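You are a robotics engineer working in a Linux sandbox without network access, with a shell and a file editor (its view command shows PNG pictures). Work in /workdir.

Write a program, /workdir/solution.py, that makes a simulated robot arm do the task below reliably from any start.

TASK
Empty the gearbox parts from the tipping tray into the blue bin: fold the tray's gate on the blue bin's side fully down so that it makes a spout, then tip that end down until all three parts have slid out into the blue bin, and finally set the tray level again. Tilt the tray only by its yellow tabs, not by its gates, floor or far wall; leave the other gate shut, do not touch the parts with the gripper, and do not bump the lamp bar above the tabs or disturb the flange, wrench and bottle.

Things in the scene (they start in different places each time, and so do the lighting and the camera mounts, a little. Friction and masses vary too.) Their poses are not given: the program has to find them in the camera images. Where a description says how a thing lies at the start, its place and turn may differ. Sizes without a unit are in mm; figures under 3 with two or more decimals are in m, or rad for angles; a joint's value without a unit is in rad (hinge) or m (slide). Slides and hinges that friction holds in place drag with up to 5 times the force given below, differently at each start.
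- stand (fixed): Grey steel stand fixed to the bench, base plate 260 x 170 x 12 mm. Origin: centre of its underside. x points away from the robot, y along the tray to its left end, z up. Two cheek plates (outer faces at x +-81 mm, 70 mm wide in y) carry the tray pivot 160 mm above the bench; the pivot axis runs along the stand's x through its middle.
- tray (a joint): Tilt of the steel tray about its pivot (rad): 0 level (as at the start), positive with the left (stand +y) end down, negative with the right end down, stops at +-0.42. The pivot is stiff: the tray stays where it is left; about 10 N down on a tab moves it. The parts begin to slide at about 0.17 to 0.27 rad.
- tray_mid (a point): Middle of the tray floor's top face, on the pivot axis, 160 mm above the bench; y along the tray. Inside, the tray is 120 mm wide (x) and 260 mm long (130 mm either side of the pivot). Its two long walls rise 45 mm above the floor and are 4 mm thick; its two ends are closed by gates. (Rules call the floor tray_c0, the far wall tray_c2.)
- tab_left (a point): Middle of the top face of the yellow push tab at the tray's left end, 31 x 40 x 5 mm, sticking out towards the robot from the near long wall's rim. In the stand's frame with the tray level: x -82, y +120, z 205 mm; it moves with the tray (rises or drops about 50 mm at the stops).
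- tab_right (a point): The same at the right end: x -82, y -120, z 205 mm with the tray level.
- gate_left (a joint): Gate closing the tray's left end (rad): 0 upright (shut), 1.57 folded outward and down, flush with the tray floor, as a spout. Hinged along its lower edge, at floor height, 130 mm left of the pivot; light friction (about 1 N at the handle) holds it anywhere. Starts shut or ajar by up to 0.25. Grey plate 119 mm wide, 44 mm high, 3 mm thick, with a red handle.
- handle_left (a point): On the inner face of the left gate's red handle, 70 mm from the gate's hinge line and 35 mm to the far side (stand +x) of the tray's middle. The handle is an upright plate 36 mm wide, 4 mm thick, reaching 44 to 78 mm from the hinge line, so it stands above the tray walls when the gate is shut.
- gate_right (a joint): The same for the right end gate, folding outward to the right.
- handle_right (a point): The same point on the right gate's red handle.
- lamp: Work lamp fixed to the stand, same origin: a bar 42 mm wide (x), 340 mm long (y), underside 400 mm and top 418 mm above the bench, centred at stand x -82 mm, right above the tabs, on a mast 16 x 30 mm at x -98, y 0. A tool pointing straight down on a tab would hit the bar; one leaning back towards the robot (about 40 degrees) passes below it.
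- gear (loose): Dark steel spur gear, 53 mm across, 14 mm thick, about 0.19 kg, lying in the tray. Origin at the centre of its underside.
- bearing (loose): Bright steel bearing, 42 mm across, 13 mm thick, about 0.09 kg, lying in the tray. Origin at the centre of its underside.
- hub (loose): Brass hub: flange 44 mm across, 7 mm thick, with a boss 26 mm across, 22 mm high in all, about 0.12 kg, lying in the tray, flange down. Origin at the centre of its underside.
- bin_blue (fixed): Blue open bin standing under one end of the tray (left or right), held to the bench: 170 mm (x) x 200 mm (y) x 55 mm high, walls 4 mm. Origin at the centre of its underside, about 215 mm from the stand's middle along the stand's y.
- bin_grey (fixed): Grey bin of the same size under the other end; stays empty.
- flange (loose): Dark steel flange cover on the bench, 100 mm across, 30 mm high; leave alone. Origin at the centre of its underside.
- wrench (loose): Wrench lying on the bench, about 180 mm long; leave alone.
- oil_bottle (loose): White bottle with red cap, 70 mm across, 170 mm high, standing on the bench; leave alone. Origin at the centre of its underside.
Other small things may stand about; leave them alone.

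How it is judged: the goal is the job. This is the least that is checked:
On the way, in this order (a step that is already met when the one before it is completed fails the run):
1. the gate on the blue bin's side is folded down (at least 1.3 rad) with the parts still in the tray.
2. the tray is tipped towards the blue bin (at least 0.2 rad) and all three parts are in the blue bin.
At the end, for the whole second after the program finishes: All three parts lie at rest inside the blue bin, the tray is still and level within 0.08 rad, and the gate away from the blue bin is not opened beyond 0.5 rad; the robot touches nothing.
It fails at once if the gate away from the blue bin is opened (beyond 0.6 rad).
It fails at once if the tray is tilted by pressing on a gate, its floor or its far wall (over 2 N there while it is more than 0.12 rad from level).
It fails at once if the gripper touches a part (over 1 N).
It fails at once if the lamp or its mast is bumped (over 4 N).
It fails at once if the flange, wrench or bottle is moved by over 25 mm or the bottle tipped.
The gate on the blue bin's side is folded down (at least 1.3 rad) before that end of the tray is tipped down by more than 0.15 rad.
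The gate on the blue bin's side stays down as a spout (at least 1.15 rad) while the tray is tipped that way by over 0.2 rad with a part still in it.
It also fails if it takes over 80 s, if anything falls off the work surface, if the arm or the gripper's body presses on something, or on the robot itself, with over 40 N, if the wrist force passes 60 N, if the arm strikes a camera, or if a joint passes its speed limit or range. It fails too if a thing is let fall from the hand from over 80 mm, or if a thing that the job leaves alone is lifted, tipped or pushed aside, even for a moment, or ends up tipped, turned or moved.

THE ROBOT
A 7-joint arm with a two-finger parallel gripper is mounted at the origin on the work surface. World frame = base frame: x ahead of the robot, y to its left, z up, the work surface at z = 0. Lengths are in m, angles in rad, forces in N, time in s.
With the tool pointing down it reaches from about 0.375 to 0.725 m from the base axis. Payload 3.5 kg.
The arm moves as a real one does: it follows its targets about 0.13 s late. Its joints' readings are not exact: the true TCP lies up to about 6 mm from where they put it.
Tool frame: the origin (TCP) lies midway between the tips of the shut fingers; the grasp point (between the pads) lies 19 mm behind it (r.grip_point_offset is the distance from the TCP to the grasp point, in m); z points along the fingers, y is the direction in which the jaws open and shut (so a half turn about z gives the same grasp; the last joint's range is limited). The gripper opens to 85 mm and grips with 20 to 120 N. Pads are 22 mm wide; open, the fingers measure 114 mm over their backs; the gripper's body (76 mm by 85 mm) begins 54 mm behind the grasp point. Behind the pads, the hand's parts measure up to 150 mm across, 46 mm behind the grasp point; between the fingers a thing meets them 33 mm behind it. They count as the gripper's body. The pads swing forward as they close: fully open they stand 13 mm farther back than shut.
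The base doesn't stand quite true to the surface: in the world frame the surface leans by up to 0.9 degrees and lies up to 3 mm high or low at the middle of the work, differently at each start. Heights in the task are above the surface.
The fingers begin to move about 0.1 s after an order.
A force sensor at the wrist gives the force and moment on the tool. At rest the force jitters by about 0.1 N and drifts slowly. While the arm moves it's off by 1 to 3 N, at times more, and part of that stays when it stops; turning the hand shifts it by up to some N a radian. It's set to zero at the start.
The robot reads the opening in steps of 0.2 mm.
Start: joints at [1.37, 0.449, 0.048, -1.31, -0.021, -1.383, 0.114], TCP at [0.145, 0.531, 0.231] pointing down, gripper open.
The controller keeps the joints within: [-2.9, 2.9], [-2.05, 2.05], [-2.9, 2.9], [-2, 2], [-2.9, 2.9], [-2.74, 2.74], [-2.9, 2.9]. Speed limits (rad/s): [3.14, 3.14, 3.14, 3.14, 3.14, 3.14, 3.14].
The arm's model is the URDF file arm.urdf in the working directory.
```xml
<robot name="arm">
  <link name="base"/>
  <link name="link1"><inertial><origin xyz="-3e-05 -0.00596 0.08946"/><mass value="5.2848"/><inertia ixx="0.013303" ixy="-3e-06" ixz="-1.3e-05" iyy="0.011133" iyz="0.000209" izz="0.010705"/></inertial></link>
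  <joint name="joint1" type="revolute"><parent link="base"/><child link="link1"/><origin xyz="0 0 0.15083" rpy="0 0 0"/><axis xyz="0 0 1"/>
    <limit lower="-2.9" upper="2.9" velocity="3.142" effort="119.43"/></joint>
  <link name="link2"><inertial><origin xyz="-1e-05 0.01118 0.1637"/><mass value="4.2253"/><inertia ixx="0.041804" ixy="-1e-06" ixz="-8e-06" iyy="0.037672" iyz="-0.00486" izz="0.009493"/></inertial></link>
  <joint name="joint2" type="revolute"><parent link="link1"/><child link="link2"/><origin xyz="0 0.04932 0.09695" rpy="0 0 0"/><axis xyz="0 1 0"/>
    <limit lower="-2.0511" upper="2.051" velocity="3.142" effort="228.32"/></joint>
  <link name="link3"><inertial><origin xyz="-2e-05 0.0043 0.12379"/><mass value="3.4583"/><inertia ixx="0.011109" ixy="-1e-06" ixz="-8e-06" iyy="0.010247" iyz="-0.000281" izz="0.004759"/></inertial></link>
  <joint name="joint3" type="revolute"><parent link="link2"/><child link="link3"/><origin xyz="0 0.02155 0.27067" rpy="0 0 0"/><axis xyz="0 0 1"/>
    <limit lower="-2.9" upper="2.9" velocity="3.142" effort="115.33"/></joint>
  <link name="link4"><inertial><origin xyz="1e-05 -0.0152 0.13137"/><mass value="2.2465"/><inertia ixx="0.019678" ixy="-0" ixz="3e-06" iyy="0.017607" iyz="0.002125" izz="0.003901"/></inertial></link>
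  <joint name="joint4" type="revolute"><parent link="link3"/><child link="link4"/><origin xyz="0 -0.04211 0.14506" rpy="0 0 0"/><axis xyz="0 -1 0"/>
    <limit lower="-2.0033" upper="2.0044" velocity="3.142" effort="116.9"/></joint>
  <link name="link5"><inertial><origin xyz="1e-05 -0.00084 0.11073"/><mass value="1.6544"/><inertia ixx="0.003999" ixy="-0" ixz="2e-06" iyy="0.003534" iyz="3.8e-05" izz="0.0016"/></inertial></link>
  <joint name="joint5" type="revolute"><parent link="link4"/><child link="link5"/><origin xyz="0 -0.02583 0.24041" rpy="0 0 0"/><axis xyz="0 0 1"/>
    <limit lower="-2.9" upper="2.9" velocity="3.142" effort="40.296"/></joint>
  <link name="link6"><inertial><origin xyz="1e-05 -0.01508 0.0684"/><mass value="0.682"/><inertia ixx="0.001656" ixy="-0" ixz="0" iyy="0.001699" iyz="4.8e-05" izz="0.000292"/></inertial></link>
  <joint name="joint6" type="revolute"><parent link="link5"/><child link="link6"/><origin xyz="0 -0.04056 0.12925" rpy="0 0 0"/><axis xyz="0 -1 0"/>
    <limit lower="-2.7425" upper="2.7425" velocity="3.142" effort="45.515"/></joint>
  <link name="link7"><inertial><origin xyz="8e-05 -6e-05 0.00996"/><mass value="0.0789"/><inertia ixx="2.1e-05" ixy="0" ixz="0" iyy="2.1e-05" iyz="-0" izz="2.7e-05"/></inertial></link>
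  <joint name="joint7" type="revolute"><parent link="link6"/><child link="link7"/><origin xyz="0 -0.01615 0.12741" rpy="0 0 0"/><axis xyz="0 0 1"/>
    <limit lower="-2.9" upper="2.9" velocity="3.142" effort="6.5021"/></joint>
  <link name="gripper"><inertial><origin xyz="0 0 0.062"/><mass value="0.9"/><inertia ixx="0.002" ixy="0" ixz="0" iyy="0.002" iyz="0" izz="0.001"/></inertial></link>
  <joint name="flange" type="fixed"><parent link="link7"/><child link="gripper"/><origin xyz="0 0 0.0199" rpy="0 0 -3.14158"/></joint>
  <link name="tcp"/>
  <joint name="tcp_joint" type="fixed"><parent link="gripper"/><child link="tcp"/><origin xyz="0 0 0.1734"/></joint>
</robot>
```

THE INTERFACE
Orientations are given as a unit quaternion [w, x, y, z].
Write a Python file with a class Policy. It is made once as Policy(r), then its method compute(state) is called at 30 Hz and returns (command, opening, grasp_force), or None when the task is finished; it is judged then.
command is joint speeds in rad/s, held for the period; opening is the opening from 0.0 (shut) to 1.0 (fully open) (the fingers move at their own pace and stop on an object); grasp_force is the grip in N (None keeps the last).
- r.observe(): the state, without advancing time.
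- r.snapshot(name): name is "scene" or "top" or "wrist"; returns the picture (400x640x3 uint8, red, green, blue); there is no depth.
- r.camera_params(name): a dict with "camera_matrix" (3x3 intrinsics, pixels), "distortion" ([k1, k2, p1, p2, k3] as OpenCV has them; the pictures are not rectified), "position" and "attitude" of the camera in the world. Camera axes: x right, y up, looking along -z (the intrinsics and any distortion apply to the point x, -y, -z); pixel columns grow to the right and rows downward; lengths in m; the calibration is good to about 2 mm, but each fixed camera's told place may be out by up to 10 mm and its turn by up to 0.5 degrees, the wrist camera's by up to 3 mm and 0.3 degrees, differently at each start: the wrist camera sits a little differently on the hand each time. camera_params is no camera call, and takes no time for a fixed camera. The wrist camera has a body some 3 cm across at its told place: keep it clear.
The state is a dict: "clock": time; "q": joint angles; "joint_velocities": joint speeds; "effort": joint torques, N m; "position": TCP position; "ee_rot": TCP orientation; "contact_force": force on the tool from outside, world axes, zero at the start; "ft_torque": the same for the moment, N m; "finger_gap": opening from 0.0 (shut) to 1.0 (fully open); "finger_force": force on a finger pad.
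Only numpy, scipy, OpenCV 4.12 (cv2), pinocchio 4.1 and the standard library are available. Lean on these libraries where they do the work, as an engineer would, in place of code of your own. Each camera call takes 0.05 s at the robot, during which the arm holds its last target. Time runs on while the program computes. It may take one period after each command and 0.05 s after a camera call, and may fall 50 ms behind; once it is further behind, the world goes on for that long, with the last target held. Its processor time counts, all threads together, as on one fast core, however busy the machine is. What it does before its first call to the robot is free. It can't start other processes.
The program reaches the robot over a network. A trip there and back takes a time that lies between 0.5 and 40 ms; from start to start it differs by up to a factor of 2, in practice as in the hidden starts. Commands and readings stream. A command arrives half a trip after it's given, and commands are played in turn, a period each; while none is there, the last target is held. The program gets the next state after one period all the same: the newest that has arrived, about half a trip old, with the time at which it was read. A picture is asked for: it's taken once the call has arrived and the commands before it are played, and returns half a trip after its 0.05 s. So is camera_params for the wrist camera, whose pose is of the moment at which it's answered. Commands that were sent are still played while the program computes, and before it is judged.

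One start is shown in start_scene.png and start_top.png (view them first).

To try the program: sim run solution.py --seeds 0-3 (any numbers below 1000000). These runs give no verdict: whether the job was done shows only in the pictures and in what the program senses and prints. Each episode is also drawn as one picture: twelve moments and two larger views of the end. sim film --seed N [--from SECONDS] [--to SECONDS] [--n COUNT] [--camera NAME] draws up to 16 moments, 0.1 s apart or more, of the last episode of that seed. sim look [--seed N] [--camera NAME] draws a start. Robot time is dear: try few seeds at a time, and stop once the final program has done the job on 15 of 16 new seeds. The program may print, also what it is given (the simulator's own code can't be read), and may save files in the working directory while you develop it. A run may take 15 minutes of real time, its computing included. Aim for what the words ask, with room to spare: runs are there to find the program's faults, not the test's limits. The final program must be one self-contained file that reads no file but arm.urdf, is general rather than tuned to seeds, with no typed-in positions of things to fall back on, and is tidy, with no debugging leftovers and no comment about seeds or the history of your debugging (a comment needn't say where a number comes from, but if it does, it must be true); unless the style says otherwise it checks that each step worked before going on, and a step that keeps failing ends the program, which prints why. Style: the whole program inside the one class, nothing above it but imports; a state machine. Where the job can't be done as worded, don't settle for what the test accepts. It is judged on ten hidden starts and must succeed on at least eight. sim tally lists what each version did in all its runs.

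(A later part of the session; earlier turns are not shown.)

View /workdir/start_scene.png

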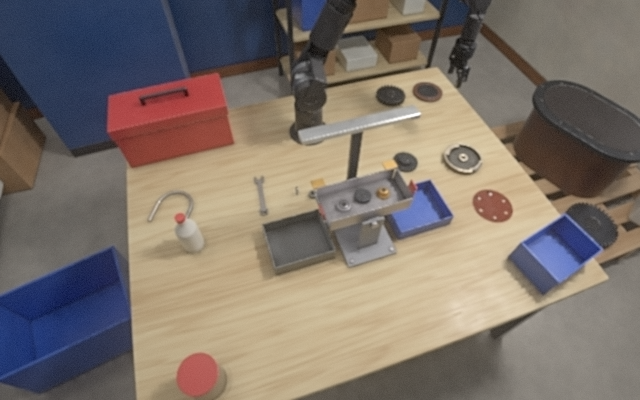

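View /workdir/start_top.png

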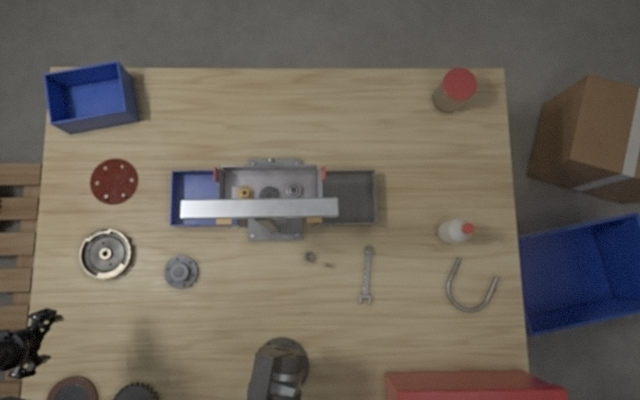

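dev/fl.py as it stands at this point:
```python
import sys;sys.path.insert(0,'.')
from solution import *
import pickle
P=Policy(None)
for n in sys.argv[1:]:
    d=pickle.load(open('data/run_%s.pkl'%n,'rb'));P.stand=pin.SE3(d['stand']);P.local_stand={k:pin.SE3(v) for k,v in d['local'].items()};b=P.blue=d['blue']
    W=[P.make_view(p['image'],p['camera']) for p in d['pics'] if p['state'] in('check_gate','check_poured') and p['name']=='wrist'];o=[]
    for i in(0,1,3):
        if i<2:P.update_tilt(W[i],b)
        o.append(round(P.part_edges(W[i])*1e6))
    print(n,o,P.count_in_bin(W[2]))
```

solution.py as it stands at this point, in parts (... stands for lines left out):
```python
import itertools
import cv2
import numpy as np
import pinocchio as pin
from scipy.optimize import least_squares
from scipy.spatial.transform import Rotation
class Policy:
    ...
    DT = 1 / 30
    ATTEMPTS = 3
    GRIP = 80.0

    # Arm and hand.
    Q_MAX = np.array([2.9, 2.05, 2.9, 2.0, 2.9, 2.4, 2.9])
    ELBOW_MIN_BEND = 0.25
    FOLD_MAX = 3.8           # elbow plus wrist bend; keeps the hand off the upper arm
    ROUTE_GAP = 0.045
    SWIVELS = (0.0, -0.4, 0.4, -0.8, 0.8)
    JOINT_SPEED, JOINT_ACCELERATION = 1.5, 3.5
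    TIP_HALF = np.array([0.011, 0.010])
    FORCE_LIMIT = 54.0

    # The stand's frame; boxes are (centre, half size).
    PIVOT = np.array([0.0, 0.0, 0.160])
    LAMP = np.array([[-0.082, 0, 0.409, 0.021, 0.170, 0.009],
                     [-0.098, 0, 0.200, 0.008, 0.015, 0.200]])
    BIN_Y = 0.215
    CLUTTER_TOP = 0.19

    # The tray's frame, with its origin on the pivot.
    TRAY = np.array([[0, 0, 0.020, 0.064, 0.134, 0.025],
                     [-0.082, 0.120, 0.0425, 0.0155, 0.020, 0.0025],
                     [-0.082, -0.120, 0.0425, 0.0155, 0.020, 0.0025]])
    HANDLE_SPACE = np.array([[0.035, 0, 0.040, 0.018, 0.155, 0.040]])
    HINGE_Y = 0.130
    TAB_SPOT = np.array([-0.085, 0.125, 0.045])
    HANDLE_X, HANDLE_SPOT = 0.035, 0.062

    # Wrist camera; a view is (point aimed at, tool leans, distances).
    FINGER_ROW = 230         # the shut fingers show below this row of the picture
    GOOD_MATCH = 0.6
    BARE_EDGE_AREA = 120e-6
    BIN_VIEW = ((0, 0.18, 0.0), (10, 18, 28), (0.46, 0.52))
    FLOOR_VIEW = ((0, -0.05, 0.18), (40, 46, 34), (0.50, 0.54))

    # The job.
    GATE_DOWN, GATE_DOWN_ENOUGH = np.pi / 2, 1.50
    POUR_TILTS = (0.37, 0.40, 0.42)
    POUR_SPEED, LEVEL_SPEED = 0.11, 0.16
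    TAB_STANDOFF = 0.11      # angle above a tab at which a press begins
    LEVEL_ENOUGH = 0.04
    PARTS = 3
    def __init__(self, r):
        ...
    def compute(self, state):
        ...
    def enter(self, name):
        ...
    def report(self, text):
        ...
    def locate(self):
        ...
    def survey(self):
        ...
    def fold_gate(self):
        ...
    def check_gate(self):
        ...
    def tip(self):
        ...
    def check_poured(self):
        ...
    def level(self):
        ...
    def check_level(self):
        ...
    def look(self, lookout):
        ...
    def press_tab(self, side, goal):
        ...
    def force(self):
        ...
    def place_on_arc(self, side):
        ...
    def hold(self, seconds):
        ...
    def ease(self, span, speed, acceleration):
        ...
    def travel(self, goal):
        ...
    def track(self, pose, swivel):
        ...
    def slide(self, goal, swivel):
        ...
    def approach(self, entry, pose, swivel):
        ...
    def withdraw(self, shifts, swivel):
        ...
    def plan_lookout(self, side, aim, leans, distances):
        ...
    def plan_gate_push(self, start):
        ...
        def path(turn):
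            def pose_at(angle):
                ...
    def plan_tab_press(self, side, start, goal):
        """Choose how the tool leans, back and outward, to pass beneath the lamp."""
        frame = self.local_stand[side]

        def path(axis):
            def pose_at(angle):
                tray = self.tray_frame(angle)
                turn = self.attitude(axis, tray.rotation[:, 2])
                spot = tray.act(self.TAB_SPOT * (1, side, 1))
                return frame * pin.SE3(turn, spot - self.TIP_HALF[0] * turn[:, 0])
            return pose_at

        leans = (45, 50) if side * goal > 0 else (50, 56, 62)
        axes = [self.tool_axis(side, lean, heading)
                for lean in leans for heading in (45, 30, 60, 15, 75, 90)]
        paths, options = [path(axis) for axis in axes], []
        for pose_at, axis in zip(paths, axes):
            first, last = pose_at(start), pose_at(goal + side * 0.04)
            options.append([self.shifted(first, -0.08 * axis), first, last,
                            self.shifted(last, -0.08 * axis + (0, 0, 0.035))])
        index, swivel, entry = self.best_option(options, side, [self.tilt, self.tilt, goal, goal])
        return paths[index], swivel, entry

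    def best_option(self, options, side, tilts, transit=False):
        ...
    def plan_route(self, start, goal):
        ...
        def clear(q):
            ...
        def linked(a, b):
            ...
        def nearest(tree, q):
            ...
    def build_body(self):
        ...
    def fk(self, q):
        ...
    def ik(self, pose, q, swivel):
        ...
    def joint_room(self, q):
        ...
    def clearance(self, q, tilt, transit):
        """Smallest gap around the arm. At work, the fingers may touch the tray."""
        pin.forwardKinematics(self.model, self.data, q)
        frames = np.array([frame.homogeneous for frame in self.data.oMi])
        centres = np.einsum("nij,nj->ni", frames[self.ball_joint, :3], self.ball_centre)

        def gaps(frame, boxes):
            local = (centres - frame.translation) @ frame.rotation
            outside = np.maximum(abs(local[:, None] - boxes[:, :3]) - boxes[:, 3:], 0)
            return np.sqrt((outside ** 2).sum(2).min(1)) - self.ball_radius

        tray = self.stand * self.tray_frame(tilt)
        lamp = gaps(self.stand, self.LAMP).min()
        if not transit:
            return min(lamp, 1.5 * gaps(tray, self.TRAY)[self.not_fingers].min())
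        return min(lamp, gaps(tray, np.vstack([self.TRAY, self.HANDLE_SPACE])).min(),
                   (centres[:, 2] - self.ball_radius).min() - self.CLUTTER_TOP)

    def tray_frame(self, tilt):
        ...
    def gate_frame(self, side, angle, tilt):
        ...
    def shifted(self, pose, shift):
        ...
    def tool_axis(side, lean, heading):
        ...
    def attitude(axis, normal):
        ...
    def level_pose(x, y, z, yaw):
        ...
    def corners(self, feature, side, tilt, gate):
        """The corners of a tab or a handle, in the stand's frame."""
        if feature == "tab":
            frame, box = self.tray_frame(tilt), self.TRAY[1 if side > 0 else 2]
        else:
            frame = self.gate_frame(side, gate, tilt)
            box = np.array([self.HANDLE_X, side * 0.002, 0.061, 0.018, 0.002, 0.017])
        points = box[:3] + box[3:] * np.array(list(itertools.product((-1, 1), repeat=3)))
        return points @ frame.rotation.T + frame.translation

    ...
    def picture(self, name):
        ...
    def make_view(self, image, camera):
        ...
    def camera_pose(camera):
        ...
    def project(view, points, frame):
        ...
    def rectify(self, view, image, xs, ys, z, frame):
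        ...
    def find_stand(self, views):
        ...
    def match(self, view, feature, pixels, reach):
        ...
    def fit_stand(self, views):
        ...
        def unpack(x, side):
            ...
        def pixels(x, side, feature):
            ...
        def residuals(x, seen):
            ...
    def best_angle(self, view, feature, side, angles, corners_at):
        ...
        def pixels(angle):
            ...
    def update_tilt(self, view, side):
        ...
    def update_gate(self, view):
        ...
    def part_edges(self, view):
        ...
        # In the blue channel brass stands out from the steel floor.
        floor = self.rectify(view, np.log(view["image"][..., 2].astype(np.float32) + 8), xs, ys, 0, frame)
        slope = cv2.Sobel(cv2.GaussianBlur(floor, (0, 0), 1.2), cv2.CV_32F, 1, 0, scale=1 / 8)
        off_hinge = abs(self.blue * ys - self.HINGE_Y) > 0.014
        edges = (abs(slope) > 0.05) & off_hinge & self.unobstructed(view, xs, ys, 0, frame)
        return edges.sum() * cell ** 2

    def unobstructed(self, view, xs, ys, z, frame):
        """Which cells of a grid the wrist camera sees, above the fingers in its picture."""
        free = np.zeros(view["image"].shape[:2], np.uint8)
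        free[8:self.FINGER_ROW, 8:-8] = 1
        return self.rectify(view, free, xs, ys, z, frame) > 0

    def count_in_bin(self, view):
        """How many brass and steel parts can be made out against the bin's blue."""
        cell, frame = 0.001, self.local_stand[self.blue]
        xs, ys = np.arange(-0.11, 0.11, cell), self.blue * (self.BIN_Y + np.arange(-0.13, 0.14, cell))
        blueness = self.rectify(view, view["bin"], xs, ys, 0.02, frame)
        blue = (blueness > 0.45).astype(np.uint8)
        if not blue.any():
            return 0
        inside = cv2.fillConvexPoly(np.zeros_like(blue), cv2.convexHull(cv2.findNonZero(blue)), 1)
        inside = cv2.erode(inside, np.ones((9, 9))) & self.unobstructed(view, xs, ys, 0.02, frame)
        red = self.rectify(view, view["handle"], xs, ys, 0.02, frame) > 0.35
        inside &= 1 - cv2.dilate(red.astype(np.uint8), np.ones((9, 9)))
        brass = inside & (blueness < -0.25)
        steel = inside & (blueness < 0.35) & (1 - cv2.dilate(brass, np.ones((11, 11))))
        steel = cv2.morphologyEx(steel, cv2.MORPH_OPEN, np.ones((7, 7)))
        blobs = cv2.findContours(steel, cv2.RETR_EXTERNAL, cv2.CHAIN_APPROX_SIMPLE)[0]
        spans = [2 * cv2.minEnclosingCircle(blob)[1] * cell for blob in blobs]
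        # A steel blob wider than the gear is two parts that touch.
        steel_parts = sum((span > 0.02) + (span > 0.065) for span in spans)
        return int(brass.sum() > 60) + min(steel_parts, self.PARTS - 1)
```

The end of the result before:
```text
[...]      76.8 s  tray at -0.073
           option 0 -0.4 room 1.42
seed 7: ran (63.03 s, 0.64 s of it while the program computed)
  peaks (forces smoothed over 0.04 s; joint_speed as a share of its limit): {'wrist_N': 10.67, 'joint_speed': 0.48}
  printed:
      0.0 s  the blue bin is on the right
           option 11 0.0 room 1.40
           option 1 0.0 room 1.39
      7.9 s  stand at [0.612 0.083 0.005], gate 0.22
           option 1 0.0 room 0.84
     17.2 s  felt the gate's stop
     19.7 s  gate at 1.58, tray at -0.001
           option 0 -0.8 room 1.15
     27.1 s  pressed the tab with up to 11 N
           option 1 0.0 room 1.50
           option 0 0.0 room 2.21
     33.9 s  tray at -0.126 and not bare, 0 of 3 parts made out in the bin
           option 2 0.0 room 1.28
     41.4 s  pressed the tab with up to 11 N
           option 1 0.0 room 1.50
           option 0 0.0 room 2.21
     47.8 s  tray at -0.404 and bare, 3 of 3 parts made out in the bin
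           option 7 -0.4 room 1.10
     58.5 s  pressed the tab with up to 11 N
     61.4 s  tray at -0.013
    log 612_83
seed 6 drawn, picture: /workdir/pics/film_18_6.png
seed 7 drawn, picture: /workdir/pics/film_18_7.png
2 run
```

```bash
cd /workdir; cat > dev/t4.py <<'E'
import sys;sys.path.insert(0,'.')
from solution import *
import pickle
P=Policy(None);d=pickle.load(open(sorted(__import__('glob').glob('data/cap*'))[0],'rb'))
P.mount=P.fk(d['st']['q']).actInv(P.camera_pose(d['wrist_p']));ims=[]
for x,y,w,b in[(.643,-.038,-.06,1),(.612,.083,-.14,-1),(.64,-.11,.18,-1)]:
    P.stand=P.level_pose(x,y,0,w);P.blue=b;P.tilt=b*.37;q=P.plan_lookout(b,*P.FLOOR_VIEW)
    v={'pose':P.fk(q)*P.mount,'camera':d['wrist_p']};im=np.zeros((400,640,3),np.uint8);T=P.stand*P.tray_frame(P.tilt)
    for box,f,c in[([.0065,b*.0265,0,.0415,.1365,0],T,(0,255,0)),([-.062,0,.0225,.002,.13,.0225],T,(255,255,0)),(P.LAMP[1],P.stand,(0,0,255)),(P.LAMP[0],P.stand,(0,255,255))]:
        box=np.array(box);cv2.polylines(im,[cv2.convexHull(P.project(v,box[:3]+box[3:]*np.array(list(itertools.product((-1,1),repeat=3))),f).astype(np.int32))],1,c)
    cv2.line(im,(0,230),(640,230),(128,128,128));ims.append(im)
cv2.imwrite('pics/w.png',np.hstack(ims))
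E
python3 dev/t4.py; sim film --seed 6 --from 43 --to 47 --n 6 --camera wrist
```

View /workdir/pics/w.png

```text
picture: /workdir/pics/part_1_6.png
```

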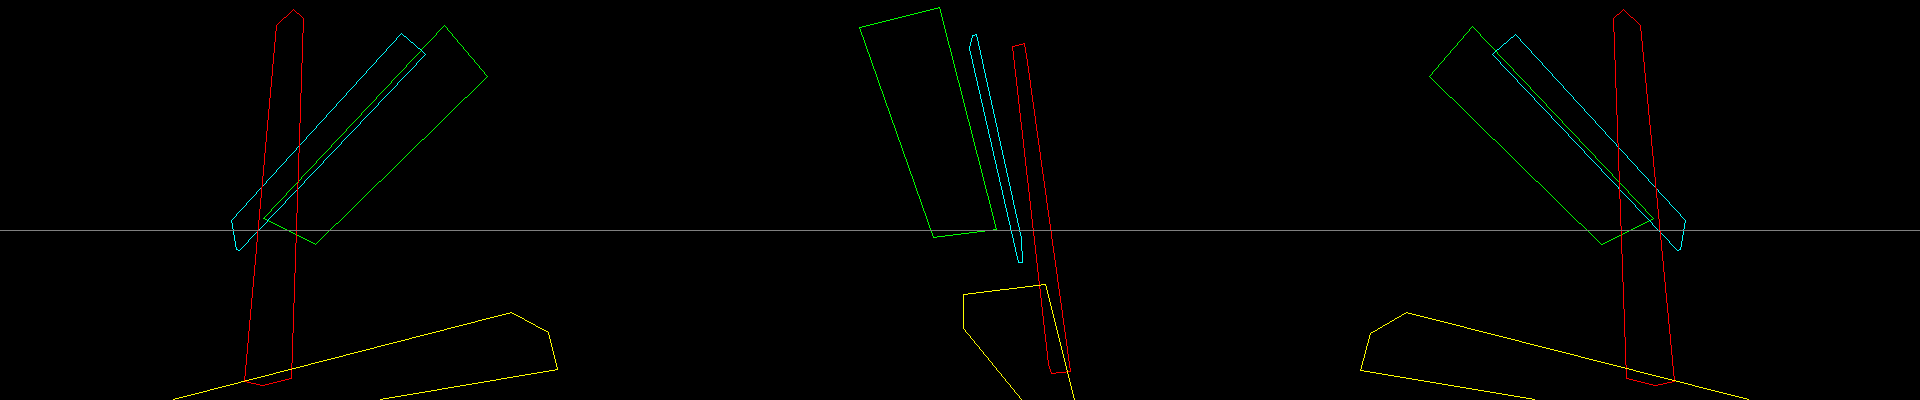

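```bash
cd /workdir; python3 - <<'E'
s=open('solution.py').read()
def rep(a,b):
    global s
    assert s.count(a)==1,a
    s=s.replace(a,b)
a=s.index('    def unobstructed');b=s.index('    def count_in_bin')
s=s[:a]+'''    def unobstructed(self, view, xs, ys, z, frame):
        """Which cells of a grid are not behind the fingers, the mast or the tray's near wall."""
        free = np.zeros(view["image"].shape[:2], np.uint8)
        free[:self.FINGER_ROW] = 1
        for box, place in ((self.LAMP[1], pin.SE3.Identity()), (self.NEAR_WALL, self.tray_frame(self.tilt))):
            pixels = self.project(view, self.box_corners(box, place), self.local_stand[self.blue])
            cv2.fillConvexPoly(free, cv2.convexHull(pixels.astype(np.int32)), 0)
        free = cv2.erode(free, np.ones((17, 17)), borderValue=0)
        return self.rectify(view, free, xs, ys, z, frame) > 0

'''+s[b:]
rep("FINGER_ROW = 230 ","FINGER_ROW = 238 ")
rep('''        points = box[:3] + box[3:]''','''        return self.box_corners(box, frame)

    @staticmethod
    def box_corners(box, frame):
        points = box[:3] + box[3:]''')
rep('''    HANDLE_SPACE =''','''    NEAR_WALL = np.array([-0.062, 0, 0.0225, 0.002, 0.130, 0.0225])
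    HANDLE_SPACE =''')
rep("(50, 56, 62)","(50, 56, 62, 68)")
rep("(45, 30, 60, 15, 75, 90)","(45, 30, 60, 15, 75, 90, 105)")
rep("= 1.5, 3.5","= 1.8, 4.5")
rep("    TIP_HALF = np.array([0.011, 0.010])\n","    TIP_HALF = np.array([0.011, 0.010])   # half size of the shut fingers' end\n")
rep("    TAB_SPOT = np.array([-0.085, 0.125, 0.045])\n    HANDLE_X, HANDLE_SPOT = 0.035, 0.062\n","    TAB_SPOT = np.array([-0.085, 0.125, 0.045])   # where the left tab is pressed\n    HANDLE_X = 0.035\n    HANDLE_SPOT = 0.062      # how far from the hinge a handle is pushed\n")
rep("    CLUTTER_TOP = 0.19\n","    CLUTTER_TOP = 0.19       # routes stay above this height, over things on the bench\n")
rep('''        if not transit:
''','''        if not transit:
            # A gap to the tray is worth more than the same gap to the lamp.
''')
open('solution.py','w').write(s)
E
python3 dev/fl.py 520_-67 592_31 643_-38; python3 dev/t2.py 300 > /tmp/t2.txt; grep "'" /tmp/t2.txt; awk '{print $(NF-1)}' /tmp/t2.txt | sort | uniq -c | tail -3; cat solution.py
```

```text
520_-67 [766, 0, 0] 3
592_31 [1253, 0, 0] 3
643_-38 [1106, 0, 0] 3
     15 42s
      7 43s
      1 44s
import itertools

import cv2
import numpy as np
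import pinocchio as pin
from scipy.optimize import least_squares
from scipy.spatial.transform import Rotation


class Policy:
    """Empties the tipping tray into the blue bin, pushing with the shut fingers.

    A state machine: each state is a generator that yields one joint target per
    period and returns the name of the next state. A state raises RuntimeError
    to end the program. `side` is +1 for the tray's left end, -1 for its right.
    Units are m, rad, N and s; tool leans and headings are in degrees.
    """

    DT = 1 / 30
    ATTEMPTS = 3
    GRIP = 80.0

    # Arm and hand.
    Q_MAX = np.array([2.9, 2.05, 2.9, 2.0, 2.9, 2.4, 2.9])
    ELBOW_MIN_BEND = 0.25
    FOLD_MAX = 3.8           # elbow plus wrist bend; keeps the hand off the upper arm
    ROUTE_GAP = 0.045
    SWIVELS = (0.0, -0.4, 0.4, -0.8, 0.8)
    JOINT_SPEED, JOINT_ACCELERATION = 1.8, 4.5
    TIP_HALF = np.array([0.011, 0.010])   # half size of the shut fingers' end
    FORCE_LIMIT = 54.0

    # The stand's frame; boxes are (centre, half size).
    PIVOT = np.array([0.0, 0.0, 0.160])
    LAMP = np.array([[-0.082, 0, 0.409, 0.021, 0.170, 0.009],
                     [-0.098, 0, 0.200, 0.008, 0.015, 0.200]])
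    BIN_Y = 0.215
    CLUTTER_TOP = 0.19       # routes stay above this height, over things on the bench

    # The tray's frame, with its origin on the pivot.
    TRAY = np.array([[0, 0, 0.020, 0.064, 0.134, 0.025],
                     [-0.082, 0.120, 0.0425, 0.0155, 0.020, 0.0025],
                     [-0.082, -0.120, 0.0425, 0.0155, 0.020, 0.0025]])
    NEAR_WALL = np.array([-0.062, 0, 0.0225, 0.002, 0.130, 0.0225])
    HANDLE_SPACE = np.array([[0.035, 0, 0.040, 0.018, 0.155, 0.040]])
    HINGE_Y = 0.130
    TAB_SPOT = np.array([-0.085, 0.125, 0.045])   # where the left tab is pressed
    HANDLE_X = 0.035
    HANDLE_SPOT = 0.062      # how far from the hinge a handle is pushed

    # Wrist camera; a view is (point aimed at, tool leans, distances).
    FINGER_ROW = 238         # the shut fingers show below this row of the picture
    GOOD_MATCH = 0.6
    BARE_EDGE_AREA = 120e-6
    BIN_VIEW = ((0, 0.18, 0.0), (10, 18, 28), (0.46, 0.52))
    FLOOR_VIEW = ((0, -0.05, 0.18), (40, 46, 34), (0.50, 0.54))

    # The job.
    GATE_DOWN, GATE_DOWN_ENOUGH = np.pi / 2, 1.50
    POUR_TILTS = (0.37, 0.40, 0.42)
    POUR_SPEED, LEVEL_SPEED = 0.11, 0.16
    TAB_STANDOFF = 0.11      # angle above a tab at which a press begins
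    LEVEL_ENOUGH = 0.04
    PARTS = 3

    def __init__(self, r):
        cv2.setNumThreads(1)
        self.robot = r
        self.model = pin.buildModelFromUrdf("arm.urdf")
        self.data = self.model.createData()
        self.tcp = self.model.getFrameId("tcp")
        self.rng = np.random.default_rng(0)
        self.build_body()
        self.states = {"locate": self.locate, "survey": self.survey,
                       "fold_gate": self.fold_gate, "check_gate": self.check_gate,
                       "tip": self.tip, "check_poured": self.check_poured,
                       "level": self.level, "check_level": self.check_level}
        self.visits = dict.fromkeys(self.states, 0)
        self.state, self.steps = None, None
        self.sensed = None       # newest robot state
        self.target = None       # joint target reached by the commands so far
        self.mount = None        # the wrist camera's pose on the tool
        self.blue = None         # the blue bin's side
        self.stand = None        # the stand's pose
        self.local_stand = {}    # the same, as the wrist camera sees it from each side
        self.lookouts = {}       # joints from which the wrist camera sees each end
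        self.last_tab = None     # side of the tab pressed last
        self.tab_limit = self.FORCE_LIMIT   # lowered once the pivot's drag is known
        self.tilt = 0.0          # the tray's angle
        self.gate = 0.0          # angle of the gate on the blue side

    # ------------------------------------------------------------ state machine

    def compute(self, state):
        self.sensed = state
        try:
            if self.state is None:
                self.target = np.array(state["q"])
                self.enter("locate")
            while self.state != "done":
                try:
                    target = next(self.steps)
                except StopIteration as end:
                    self.enter(end.value)
                    continue
                speed = (target - self.target) / self.DT
                self.target = target
                return speed, 0.0, self.GRIP
        except RuntimeError as reason:
            print(f"Stopped in state '{self.state}': {reason}")
        return None

    def enter(self, name):
        if name != "done":
            self.visits[name] += 1
            if self.visits[name] > self.ATTEMPTS:
                raise RuntimeError(f"'{name}' did not work in {self.ATTEMPTS} attempts")
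            self.steps = self.states[name]()
        self.state = name

    def report(self, text):
        print(f"{self.sensed['clock']:5.1f} s  {text}")

    def locate(self):
        """Find the stand and the blue bin roughly, with the fixed cameras."""
        camera = self.camera_pose(self.robot.camera_params("wrist"))
        self.mount = self.fk(np.array(self.sensed["q"])).actInv(camera)
        found = self.find_stand([self.picture("top"), self.picture("scene")])
        if found is None:
            self.report("no tray with a blue bin under it in the pictures")
            yield from self.hold(0.3)
            return "locate"
        self.stand, self.blue = found
        self.report(f"the blue bin is on the {'left' if self.blue > 0 else 'right'}")
        return "survey"

    def survey(self):
        """Measure the stand's pose with the wrist camera, from both ends."""
        views, lean = {}, (32, 42, 25)[self.visits["survey"] - 1]
        for side in (-self.blue, self.blue):
            self.lookouts[side] = self.plan_lookout(side, (-0.02, 0.09, 0.20), (lean,), (0.35, 0.39, 0.43))
            views[side] = yield from self.look(self.lookouts[side])
        if not self.fit_stand(views):
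            self.report("the tabs and handles were not all seen clearly")
            return "survey"
        self.report(f"stand at {self.stand.translation.round(3)}, gate {self.gate:.2f}")
        return "fold_gate"

    def fold_gate(self):
        """Push the handle along its arc until the gate meets its stop."""
        start = max(self.gate, 0.0) - 0.40
        pose_at, swivel, entry = self.plan_gate_push(start)
        yield from self.approach(entry, pose_at(start), swivel)
        bias = self.force()
        angle, speed, drag = start, 0.0, []
        while angle < self.GATE_DOWN + 0.20:
            speed = min(speed + 0.05, np.clip(2.5 * (self.GATE_DOWN - 0.12 - angle), 0.10, 0.65))
            angle += speed * self.DT
            yield self.track(pose_at(angle), swivel)
            force = self.force() - bias
            if np.linalg.norm(force) > 20:
                self.report("the gate resists too much")
                break
            if angle > self.GATE_DOWN - 0.25:
                drag.append(force[2])
                rise = np.mean(drag[-2:]) - np.median(drag)
                if rise > (2.0 if angle > self.GATE_DOWN - 0.04 else 4.0):
                    self.report("felt the gate's stop")
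                    self.gate = self.GATE_DOWN
                    break
        yield from self.withdraw([(0, 0, 0.03), (0, 0.02 * self.blue, 0.10)], swivel)
        return "check_gate"

    def check_gate(self):
        """The gate must be down and the tray still level."""
        view = yield from self.look(self.lookouts[self.blue])
        self.update_tilt(view, self.blue)
        self.update_gate(view)
        self.report(f"gate at {self.gate:.2f}, tray at {self.tilt:.3f}")
        if abs(self.tilt) > 0.10:
            raise RuntimeError("the tray tilts instead of the gate folding")
        return "tip" if self.gate >= self.GATE_DOWN_ENOUGH else "fold_gate"

    def tip(self):
        """Press the blue side's tab down, further with each attempt."""
        yield from self.press_tab(self.blue, self.blue * self.POUR_TILTS[self.visits["tip"] - 1])
        return "check_poured"

    def check_poured(self):
        """The tray and its spout must be bare; the parts are also counted in the bin."""
        near = yield from self.look(self.lookouts[self.blue])
        self.update_tilt(near, self.blue)
        far = yield from self.look(self.plan_lookout(self.blue, *self.FLOOR_VIEW))
        bare = max(self.part_edges(near), self.part_edges(far)) < self.BARE_EDGE_AREA
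        view = yield from self.look(self.plan_lookout(self.blue, *self.BIN_VIEW))
        count = self.count_in_bin(view)
        self.report(f"tray at {self.tilt:.3f} and {'bare' if bare else 'not bare'}, "
                    f"{count} of {self.PARTS} parts made out in the bin")
        # Parts in the bin can hide one another, and a hard shadow can look like a part.
        poured = bare or (count == self.PARTS and self.visits["tip"] > 1)
        return "level" if poured and self.blue * self.tilt > 0.2 else "tip"

    def level(self):
        """Press the raised tab down until the tray is level."""
        yield from self.press_tab(-1 if self.tilt > 0 else 1, 0.0)
        return "check_level"

    def check_level(self):
        view = yield from self.look(self.lookouts[self.last_tab])
        self.update_tilt(view, self.last_tab)
        self.report(f"tray at {self.tilt:.3f}")
        return "done" if abs(self.tilt) < self.LEVEL_ENOUGH else "level"

    # ------------------------------------------------------------------ actions

    def look(self, lookout):
        yield from self.travel(lookout)
        yield from self.hold(0.45)
        return self.picture("wrist")

    def press_tab(self, side, goal):
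        """Press one tab along its arc until the tray's tilt, counted from first touch, is `goal`."""
        start = self.tilt - side * self.TAB_STANDOFF
        pose_at, swivel, entry = self.plan_tab_press(side, start, goal)
        yield from self.approach(entry, pose_at(start), swivel)
        self.last_tab = side
        bias, frame, first_tilt = self.force(), self.local_stand[side], self.tilt
        cruise = self.POUR_SPEED if side * goal > 0 else self.LEVEL_SPEED
        angle, speed, peak, give, touch_error = start, 0.0, 0.0, np.zeros(3), None
        while True:
            force = frame.rotation.T @ (self.force() - bias)
            peak = max(peak, np.linalg.norm(force))
            reached, backward = self.place_on_arc(side)
            if touch_error is None and force @ backward > 4.0:
                touch_error = np.clip(reached - first_tilt, -0.06, 0.06)
            if touch_error is None:
                wanted = 0.09
                if side * (reached - first_tilt) > 0.09:
                    self.report("did not feel the tab")
                    break
            else:
                self.tilt = reached - touch_error
                left = side * (goal - self.tilt)
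                if left < 0:
                    break
                wanted = np.clip(1.8 * left, 0.03, cruise)
                if self.tab_limit == self.FORCE_LIMIT and side * (self.tilt - first_tilt) > 0.08:
                    self.tab_limit = min(self.FORCE_LIMIT, 1.5 * peak + 10)
                # Yield across the arc, so that the whole force turns the tray.
                across = force - (force @ backward) * backward
                give = np.clip(give + 1.5e-4 * self.DT * across, -0.004, 0.004)
            if peak > self.tab_limit or side * (angle - goal) > 0.15:
                self.report("the tray resists too much")
                break
            speed = min(speed + 0.01, wanted)
            angle += side * speed * self.DT
            yield self.track(self.shifted(pose_at(angle), give), swivel)
        self.report(f"pressed the tab with up to {peak:.0f} N")
        pressed, raised = pose_at(angle), pose_at(angle - side * self.TAB_STANDOFF)
        lift = frame.rotation.T @ (raised.translation - pressed.translation)
        back = -frame.rotation.T @ pressed.rotation[:, 2]
        yield from self.withdraw([lift, lift + 0.08 * back + (0, 0, 0.02)], swivel)

    def force(self):
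        return np.array(self.sensed["contact_force"])

    def place_on_arc(self, side):
        """The tilt that puts a tab at the fingertips' lower edge, and the way back up its arc."""
        edge = self.fk(np.array(self.sensed["q"])).act(np.array([self.TIP_HALF[0], 0, 0]))
        _, y, z = self.local_stand[side].actInv(edge) - self.PIVOT
        tilt = np.arctan2(y, z) - np.arctan2(side * self.TAB_SPOT[1], self.TAB_SPOT[2])
        return tilt, side * np.array([0, -z, y]) / np.hypot(y, z)

    # ------------------------------------------------------------------- motion

    def hold(self, seconds):
        for _ in range(round(seconds / self.DT)):
            yield self.target

    def ease(self, span, speed, acceleration):
        """Fractions of a minimum-jerk move over `span`, one per period."""
        seconds = max(1.875 * span / speed, np.sqrt(5.8 * span / acceleration), 0.2)
        t = np.linspace(0, 1, int(seconds / self.DT) + 2)[1:]
        return t ** 3 * (10 - 15 * t + 6 * t * t)

    def travel(self, goal):
        """Move in joint space, clear of the lamp, the tray and the bench's clutter."""
        for stop in self.plan_route(self.target, goal):
            start = self.target
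            for t in self.ease(abs(stop - start).max(), self.JOINT_SPEED, self.JOINT_ACCELERATION):
                yield start + t * (stop - start)

    def track(self, pose, swivel):
        q = self.ik(pose, self.target, swivel)
        if q is None or abs(q - self.target).max() > 2.5 * self.DT or (abs(q) > self.Q_MAX).any():
            raise RuntimeError("the arm cannot follow the tool's path")
        return q

    def slide(self, goal, swivel):
        """Move the tool in a straight line to a point, without turning it."""
        start = self.fk(self.target)
        shift = goal - start.translation
        for t in self.ease(np.linalg.norm(shift), 0.2, 0.8):
            yield self.track(pin.SE3(start.rotation, start.translation + t * shift), swivel)

    def approach(self, entry, pose, swivel):
        yield from self.travel(entry)
        yield from self.slide(pose.translation, swivel)
        yield from self.hold(0.35)

    def withdraw(self, shifts, swivel):
        """Leave a contact through points given from here, in the stand's axes."""
        here = self.fk(self.target).translation
        for shift in shifts:
            yield from self.slide(here + self.stand.rotation @ np.array(shift), swivel)

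    # ----------------------------------------------------------------- planning

    def plan_lookout(self, side, aim, leans, distances):
< truncated lines 326-479 >
...f.data, q)
        return self.data.oMf[self.tcp].copy()

    def ik(self, pose, q, swivel):
        """Joints for a tool pose with the third joint at `swivel`, or None."""
        for _ in range(20):
            now = self.fk(q)
            error = np.concatenate([pose.translation - now.translation,
                                    pin.log3(pose.rotation @ now.rotation.T), [swivel - q[2]]])
            if abs(error).max() < 2e-5:
                return q
            tool = pin.computeFrameJacobian(self.model, self.data, q, self.tcp, pin.LOCAL_WORLD_ALIGNED)
            jacobian = np.vstack([tool, [0, 0, 1, 0, 0, 0, 0]])
            step = np.linalg.solve(jacobian.T @ jacobian + 1e-6 * np.eye(7), jacobian.T @ error)
            q = q + step * min(1, 0.5 / abs(step).max())
        return None

    def joint_room(self, q):
        return min((self.Q_MAX - abs(q)).min(), -q[3] - self.ELBOW_MIN_BEND,
                   self.FOLD_MAX + q[3] + q[5])

    def clearance(self, q, tilt, transit):
        """Smallest gap around the arm. At work, the fingers may touch the tray."""
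        pin.forwardKinematics(self.model, self.data, q)
        frames = np.array([frame.homogeneous for frame in self.data.oMi])
        centres = np.einsum("nij,nj->ni", frames[self.ball_joint, :3], self.ball_centre)

        def gaps(frame, boxes):
            local = (centres - frame.translation) @ frame.rotation
            outside = np.maximum(abs(local[:, None] - boxes[:, :3]) - boxes[:, 3:], 0)
            return np.sqrt((outside ** 2).sum(2).min(1)) - self.ball_radius

        tray = self.stand * self.tray_frame(tilt)
        lamp = gaps(self.stand, self.LAMP).min()
        if not transit:
            # A gap to the tray is worth more than the same gap to the lamp.
            return min(lamp, 1.5 * gaps(tray, self.TRAY)[self.not_fingers].min())
        return min(lamp, gaps(tray, np.vstack([self.TRAY, self.HANDLE_SPACE])).min(),
                   (centres[:, 2] - self.ball_radius).min() - self.CLUTTER_TOP)

    def tray_frame(self, tilt):
        return pin.SE3(pin.rpy.rpyToMatrix(-tilt, 0, 0), self.PIVOT)

    def gate_frame(self, side, angle, tilt):
        """On the hinge line, with z up the gate's plate, in the stand's frame."""
        hinge = pin.SE3(pin.rpy.rpyToMatrix(-side * angle, 0, 0), np.array([0, side * self.HINGE_Y, 0]))
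        return self.tray_frame(tilt) * hinge

    def shifted(self, pose, shift):
        return pin.SE3(pose.rotation, pose.translation + self.stand.rotation @ shift)

    @staticmethod
    def tool_axis(side, lean, heading):
        """Direction of a tool that leans towards the robot (heading 0) or outward (90)."""
        lean, heading = np.radians([lean, heading])
        return np.array([np.sin(lean) * np.cos(heading), -side * np.sin(lean) * np.sin(heading),
                         -np.cos(lean)])

    @staticmethod
    def attitude(axis, normal):
        """Tool axes with the camera's side towards a surface and the jaws' line along it."""
        y = np.cross(normal, axis)
        y /= np.linalg.norm(y)
        return np.column_stack([np.cross(y, axis), y, axis])

    @staticmethod
    def level_pose(x, y, z, yaw):
        return pin.SE3(pin.rpy.rpyToMatrix(0, 0, yaw), np.array([x, y, z]))

    def corners(self, feature, side, tilt, gate):
        """The corners of a tab or a handle, in the stand's frame."""
        if feature == "tab":
            frame, box = self.tray_frame(tilt), self.TRAY[1 if side > 0 else 2]
        else:
            frame = self.gate_frame(side, gate, tilt)
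            box = np.array([self.HANDLE_X, side * 0.002, 0.061, 0.018, 0.002, 0.017])
        return self.box_corners(box, frame)

    @staticmethod
    def box_corners(box, frame):
        points = box[:3] + box[3:] * np.array(list(itertools.product((-1, 1), repeat=3)))
        return points @ frame.rotation.T + frame.translation

    # ------------------------------------------------------------------- vision

    def picture(self, name):
        return self.make_view(self.robot.snapshot(name), self.robot.camera_params(name))

    def make_view(self, image, camera):
        """A picture with its camera and its colour maps, which ignore brightness."""
        red, green, blue = cv2.split(np.log(cv2.GaussianBlur(image.astype(np.float32), (0, 0), 0.7) + 8))
        return {"image": image, "camera": camera, "pose": self.camera_pose(camera),
                "tab": np.minimum(red, green) - blue, "handle": red - green, "bin": blue - red}

    @staticmethod
    def camera_pose(camera):
        turn = Rotation.from_quat(np.roll(camera["attitude"], -1)).as_matrix()
        return pin.SE3(turn, np.array(camera["position"], float))

    @staticmethod
    def project(view, points, frame):
        """Pixels of points that are given in `frame`."""
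        seen = view["pose"].actInv(frame)
        local = (points @ seen.rotation.T + seen.translation) * (1, -1, -1)
        plane = local[..., :2] / local[..., 2:]
        k1, k2, _, _, k3 = view["camera"]["distortion"]
        r2 = np.minimum((plane ** 2).sum(-1, keepdims=True), 2.0)
        matrix = np.array(view["camera"]["camera_matrix"])
        return plane * (1 + r2 * (k1 + r2 * (k2 + r2 * k3))) * matrix.diagonal()[:2] + matrix[:2, 2]

    def rectify(self, view, image, xs, ys, z, frame):
        """Resample an image on a grid in a plane of `frame`: rows are x, columns y."""
        grid = np.stack(np.meshgrid(xs, ys, [z], indexing="ij"), -1)[:, :, 0]
        return cv2.remap(image, self.project(view, grid, frame).astype(np.float32), None, cv2.INTER_LINEAR)

    def find_stand(self, views):
        """Search the bench for two yellow tabs, two red handles and a blue bin at one end."""
        cell = 0.005
        xs, ys = np.arange(0.15, 0.95, cell), np.arange(-0.6, 0.6, cell)
        maps = {"tab": 0, "handle": 0, "bin": 0}
        for view, (name, z) in itertools.product(views, (("tab", 0.205), ("handle", 0.225), ("bin", 0.03))):
            colour = view[name]
            if name == "bin":
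                plan = self.rectify(view, np.clip((colour - 0.05) / 0.2, 0, 1), xs, ys, z, pin.SE3.Identity())
                plan = cv2.blur(plan, (28, 28))
            else:
                colour = np.maximum(colour, np.median(colour[100:300, 160:480]))
                spots = cv2.morphologyEx(colour, cv2.MORPH_TOPHAT, np.ones((17, 17)))
                plan = self.rectify(view, np.clip(spots / 0.2, 0, 1), xs, ys, z, pin.SE3.Identity())
                plan = cv2.GaussianBlur(cv2.dilate(plan, np.ones((3, 3))), (0, 0), 2)
            maps[name] = maps[name] + plan / len(views)

        places = {"tab": self.TRAY[1, :2], "handle": (self.HANDLE_X, self.HINGE_Y + 0.008),
                  "bin": (0, self.BIN_Y + 0.02)}
        best = (0, None, None)
        for yaw in np.arange(-0.7, 0.7, 0.02):
            turn = pin.rpy.rpyToMatrix(0, 0, yaw)[:2, :2]
            cues = []
            for name, side in itertools.product(maps, (1, -1)):
                row, column = turn @ np.multiply(places[name], (1, side)) / cell
                cues.append(cv2.warpAffine(maps[name], np.array([[1, 0, -column], [0, 1, -row]]),
                                           (len(ys), len(xs))))
            score = sum(cues[:4]) + abs(cues[4] - cues[5])
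            i, j = np.unravel_index(score.argmax(), score.shape)
            if score[i, j] > best[0]:
                best = (score[i, j], self.level_pose(xs[i], ys[j], 0, yaw), cues[4][i, j] - cues[5][i, j])
        score, pose, blue_left = best
        if score < 2.0 or abs(blue_left) < 0.15:
            return None
        return pose, int(np.sign(blue_left))

    def match(self, view, feature, pixels, reach):
        """Slide a feature's outline over its colour map; returns (correlation, shift)."""
        low, high = (0.25, 0.50) if feature == "tab" else (0.20, 0.60)
        border, pad = 6, 200
        if feature + "_map" not in view:
            colour = view[feature] - (np.maximum(view["handle"] - 0.2, 0) * 2 if feature == "tab" else 0)
            view[feature + "_map"] = np.pad(np.clip(colour, low, high) - low, pad)
        origin = np.floor(pixels.min(0)).astype(int) - border
        width, height = np.ceil(pixels.max(0)).astype(int) + border + 1 - origin
        x, y = origin + pad - reach
        window = view[feature + "_map"][max(y, 0):y + height + 2 * reach, max(x, 0):x + width + 2 * reach]
        if window.shape != (height + 2 * reach, width + 2 * reach) or window.max() < 0.05:
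            return 0.0, np.zeros(2)
        outline = np.zeros((height, width), np.uint8)
        cv2.fillConvexPoly(outline, cv2.convexHull(np.round((pixels - origin) * 16).astype(np.int32)),
                           255, cv2.LINE_8, 4)
        outline = cv2.GaussianBlur(outline.astype(np.float32) / 255, (0, 0), 1)
        outline -= outline.mean()
        _, _, _, (column, row) = cv2.minMaxLoc(cv2.matchTemplate(window, outline, cv2.TM_CCORR))
        patch = window[row:row + height, column:column + width]
        quality = (patch * outline).mean() / (outline.std() * max(patch.std(), 0.03))
        return quality, np.array([column, row]) - reach

    def fit_stand(self, views):
        """Fit the stand's pose and the gates' angles to the tabs and handles seen.

        Each view also gets a small shift of its own, for the arm's errors on that side.
        """
        yaw = pin.rpy.matrixToRpy(self.stand.rotation)[2]
        prior = np.r_[self.stand.translation, yaw, 0.12, 0.12, np.zeros(6)]
        spread = np.r_[0.015, 0.015, 0.004, 0.03, 0.15, 0.15, [0.003] * 6]
        items = list(itertools.product((1, -1), ("tab", "handle")))

        def unpack(x, side):
            shift, gate = (x[6:9], x[4]) if side > 0 else (x[9:], x[5])
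            return self.level_pose(*(x[:3] + shift), x[3]), gate

        def pixels(x, side, feature):
            frame, gate = unpack(x, side)
            return self.project(views[side], self.corners(feature, side, 0.0, gate), frame)

        def residuals(x, seen):
            centres = np.array([pixels(x, *item).mean(0) for item in items])
            return np.r_[(centres - seen).ravel(), (x - prior) / spread]

        x = prior
        for reach in (36, 8, 4):
            found = [self.match(views[side], feature, pixels(x, side, feature), reach) for side, feature in items]
            seen = np.array([pixels(x, *item).mean(0) + shift for item, (_, shift) in zip(items, found)])
            fit = least_squares(residuals, x, x_scale=spread, args=(seen,), max_nfev=5)
            x = fit.x
        if min(quality for quality, _ in found) < self.GOOD_MATCH or fit.cost > 20:
            return False
        self.stand = self.level_pose(*x[:4])
        self.local_stand = {side: unpack(x, side)[0] for side in views}
        self.gate = unpack(x, self.blue)[1]
        return True

    def best_angle(self, view, feature, side, angles, corners_at):
        """The angle at which a feature's outline fits the picture best, or None."""
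        frame = self.local_stand[side]

        def pixels(angle):
            return self.project(view, corners_at(angle), frame)

        quality, angle = max((self.match(view, feature, pixels(a), 6)[0], a) for a in angles)
        if quality < self.GOOD_MATCH:
            self.report(f"cannot see the {feature}; going by touch")
            return None
        for _ in range(2):
            _, shift = self.match(view, feature, pixels(angle), 8)
            motion = (pixels(angle + 0.01) - pixels(angle)).mean(0) / 0.01
            angle += shift @ motion / (motion @ motion)
        return angle

    def update_tilt(self, view, side):
        seen = self.best_angle(view, "tab", side, np.arange(-0.44, 0.45, 0.04),
                               lambda tilt: self.corners("tab", side, tilt, 0))
        if seen is not None:
            self.tilt = seen

    def update_gate(self, view):
        seen = self.best_angle(view, "handle", self.blue, np.arange(0, 1.7, 0.08),
                               lambda gate: self.corners("handle", self.blue, self.tilt, gate))
        if seen is not None:
            self.gate = seen

    def part_edges(self, view):
        """Area of sharp edges across the tray's floor and spout; bare, they have next to none."""
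        cell, frame = 0.001, self.local_stand[self.blue] * self.tray_frame(self.tilt)
        xs, ys = np.arange(-0.035, 0.048, cell), self.blue * np.arange(-0.110, 0.163, cell)
        # In the blue channel brass stands out from the steel floor.
        floor = self.rectify(view, np.log(view["image"][..., 2].astype(np.float32) + 8), xs, ys, 0, frame)
        slope = cv2.Sobel(cv2.GaussianBlur(floor, (0, 0), 1.2), cv2.CV_32F, 1, 0, scale=1 / 8)
        off_hinge = abs(self.blue * ys - self.HINGE_Y) > 0.014
        edges = (abs(slope) > 0.05) & off_hinge & self.unobstructed(view, xs, ys, 0, frame)
        return edges.sum() * cell ** 2

    def unobstructed(self, view, xs, ys, z, frame):
        """Which cells of a grid are not behind the fingers, the mast or the tray's near wall."""
        free = np.zeros(view["image"].shape[:2], np.uint8)
        free[:self.FINGER_ROW] = 1
        for box, place in ((self.LAMP[1], pin.SE3.Identity()), (self.NEAR_WALL, self.tray_frame(self.tilt))):
            pixels = self.project(view, self.box_corners(box, place), self.local_stand[self.blue])
            cv2.fillConvexPoly(free, cv2.convexHull(pixels.astype(np.int32)), 0)
        free = cv2.erode(free, np.ones((17, 17)), borderValue=0)
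        return self.rectify(view, free, xs, ys, z, frame) > 0

    def count_in_bin(self, view):
        """How many brass and steel parts can be made out against the bin's blue."""
        cell, frame = 0.001, self.local_stand[self.blue]
        xs, ys = np.arange(-0.11, 0.11, cell), self.blue * (self.BIN_Y + np.arange(-0.13, 0.14, cell))
        blueness = self.rectify(view, view["bin"], xs, ys, 0.02, frame)
        blue = (blueness > 0.45).astype(np.uint8)
        if not blue.any():
            return 0
        inside = cv2.fillConvexPoly(np.zeros_like(blue), cv2.convexHull(cv2.findNonZero(blue)), 1)
        inside = cv2.erode(inside, np.ones((9, 9))) & self.unobstructed(view, xs, ys, 0.02, frame)
        red = self.rectify(view, view["handle"], xs, ys, 0.02, frame) > 0.35
        inside &= 1 - cv2.dilate(red.astype(np.uint8), np.ones((9, 9)))
        brass = inside & (blueness < -0.25)
        steel = inside & (blueness < 0.35) & (1 - cv2.dilate(brass, np.ones((11, 11))))
        steel = cv2.morphologyEx(steel, cv2.MORPH_OPEN, np.ones((7, 7)))
        blobs = cv2.findContours(steel, cv2.RETR_EXTERNAL, cv2.CHAIN_APPROX_SIMPLE)[0]
        spans = [2 * cv2.minEnclosingCircle(blob)[1] * cell for blob in blobs]
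        # A steel blob wider than the gear is two parts that touch.
        steel_parts = sum((span > 0.02) + (span > 0.065) for span in spans)
        return int(brass.sum() > 60) + min(steel_parts, self.PARTS - 1)
```

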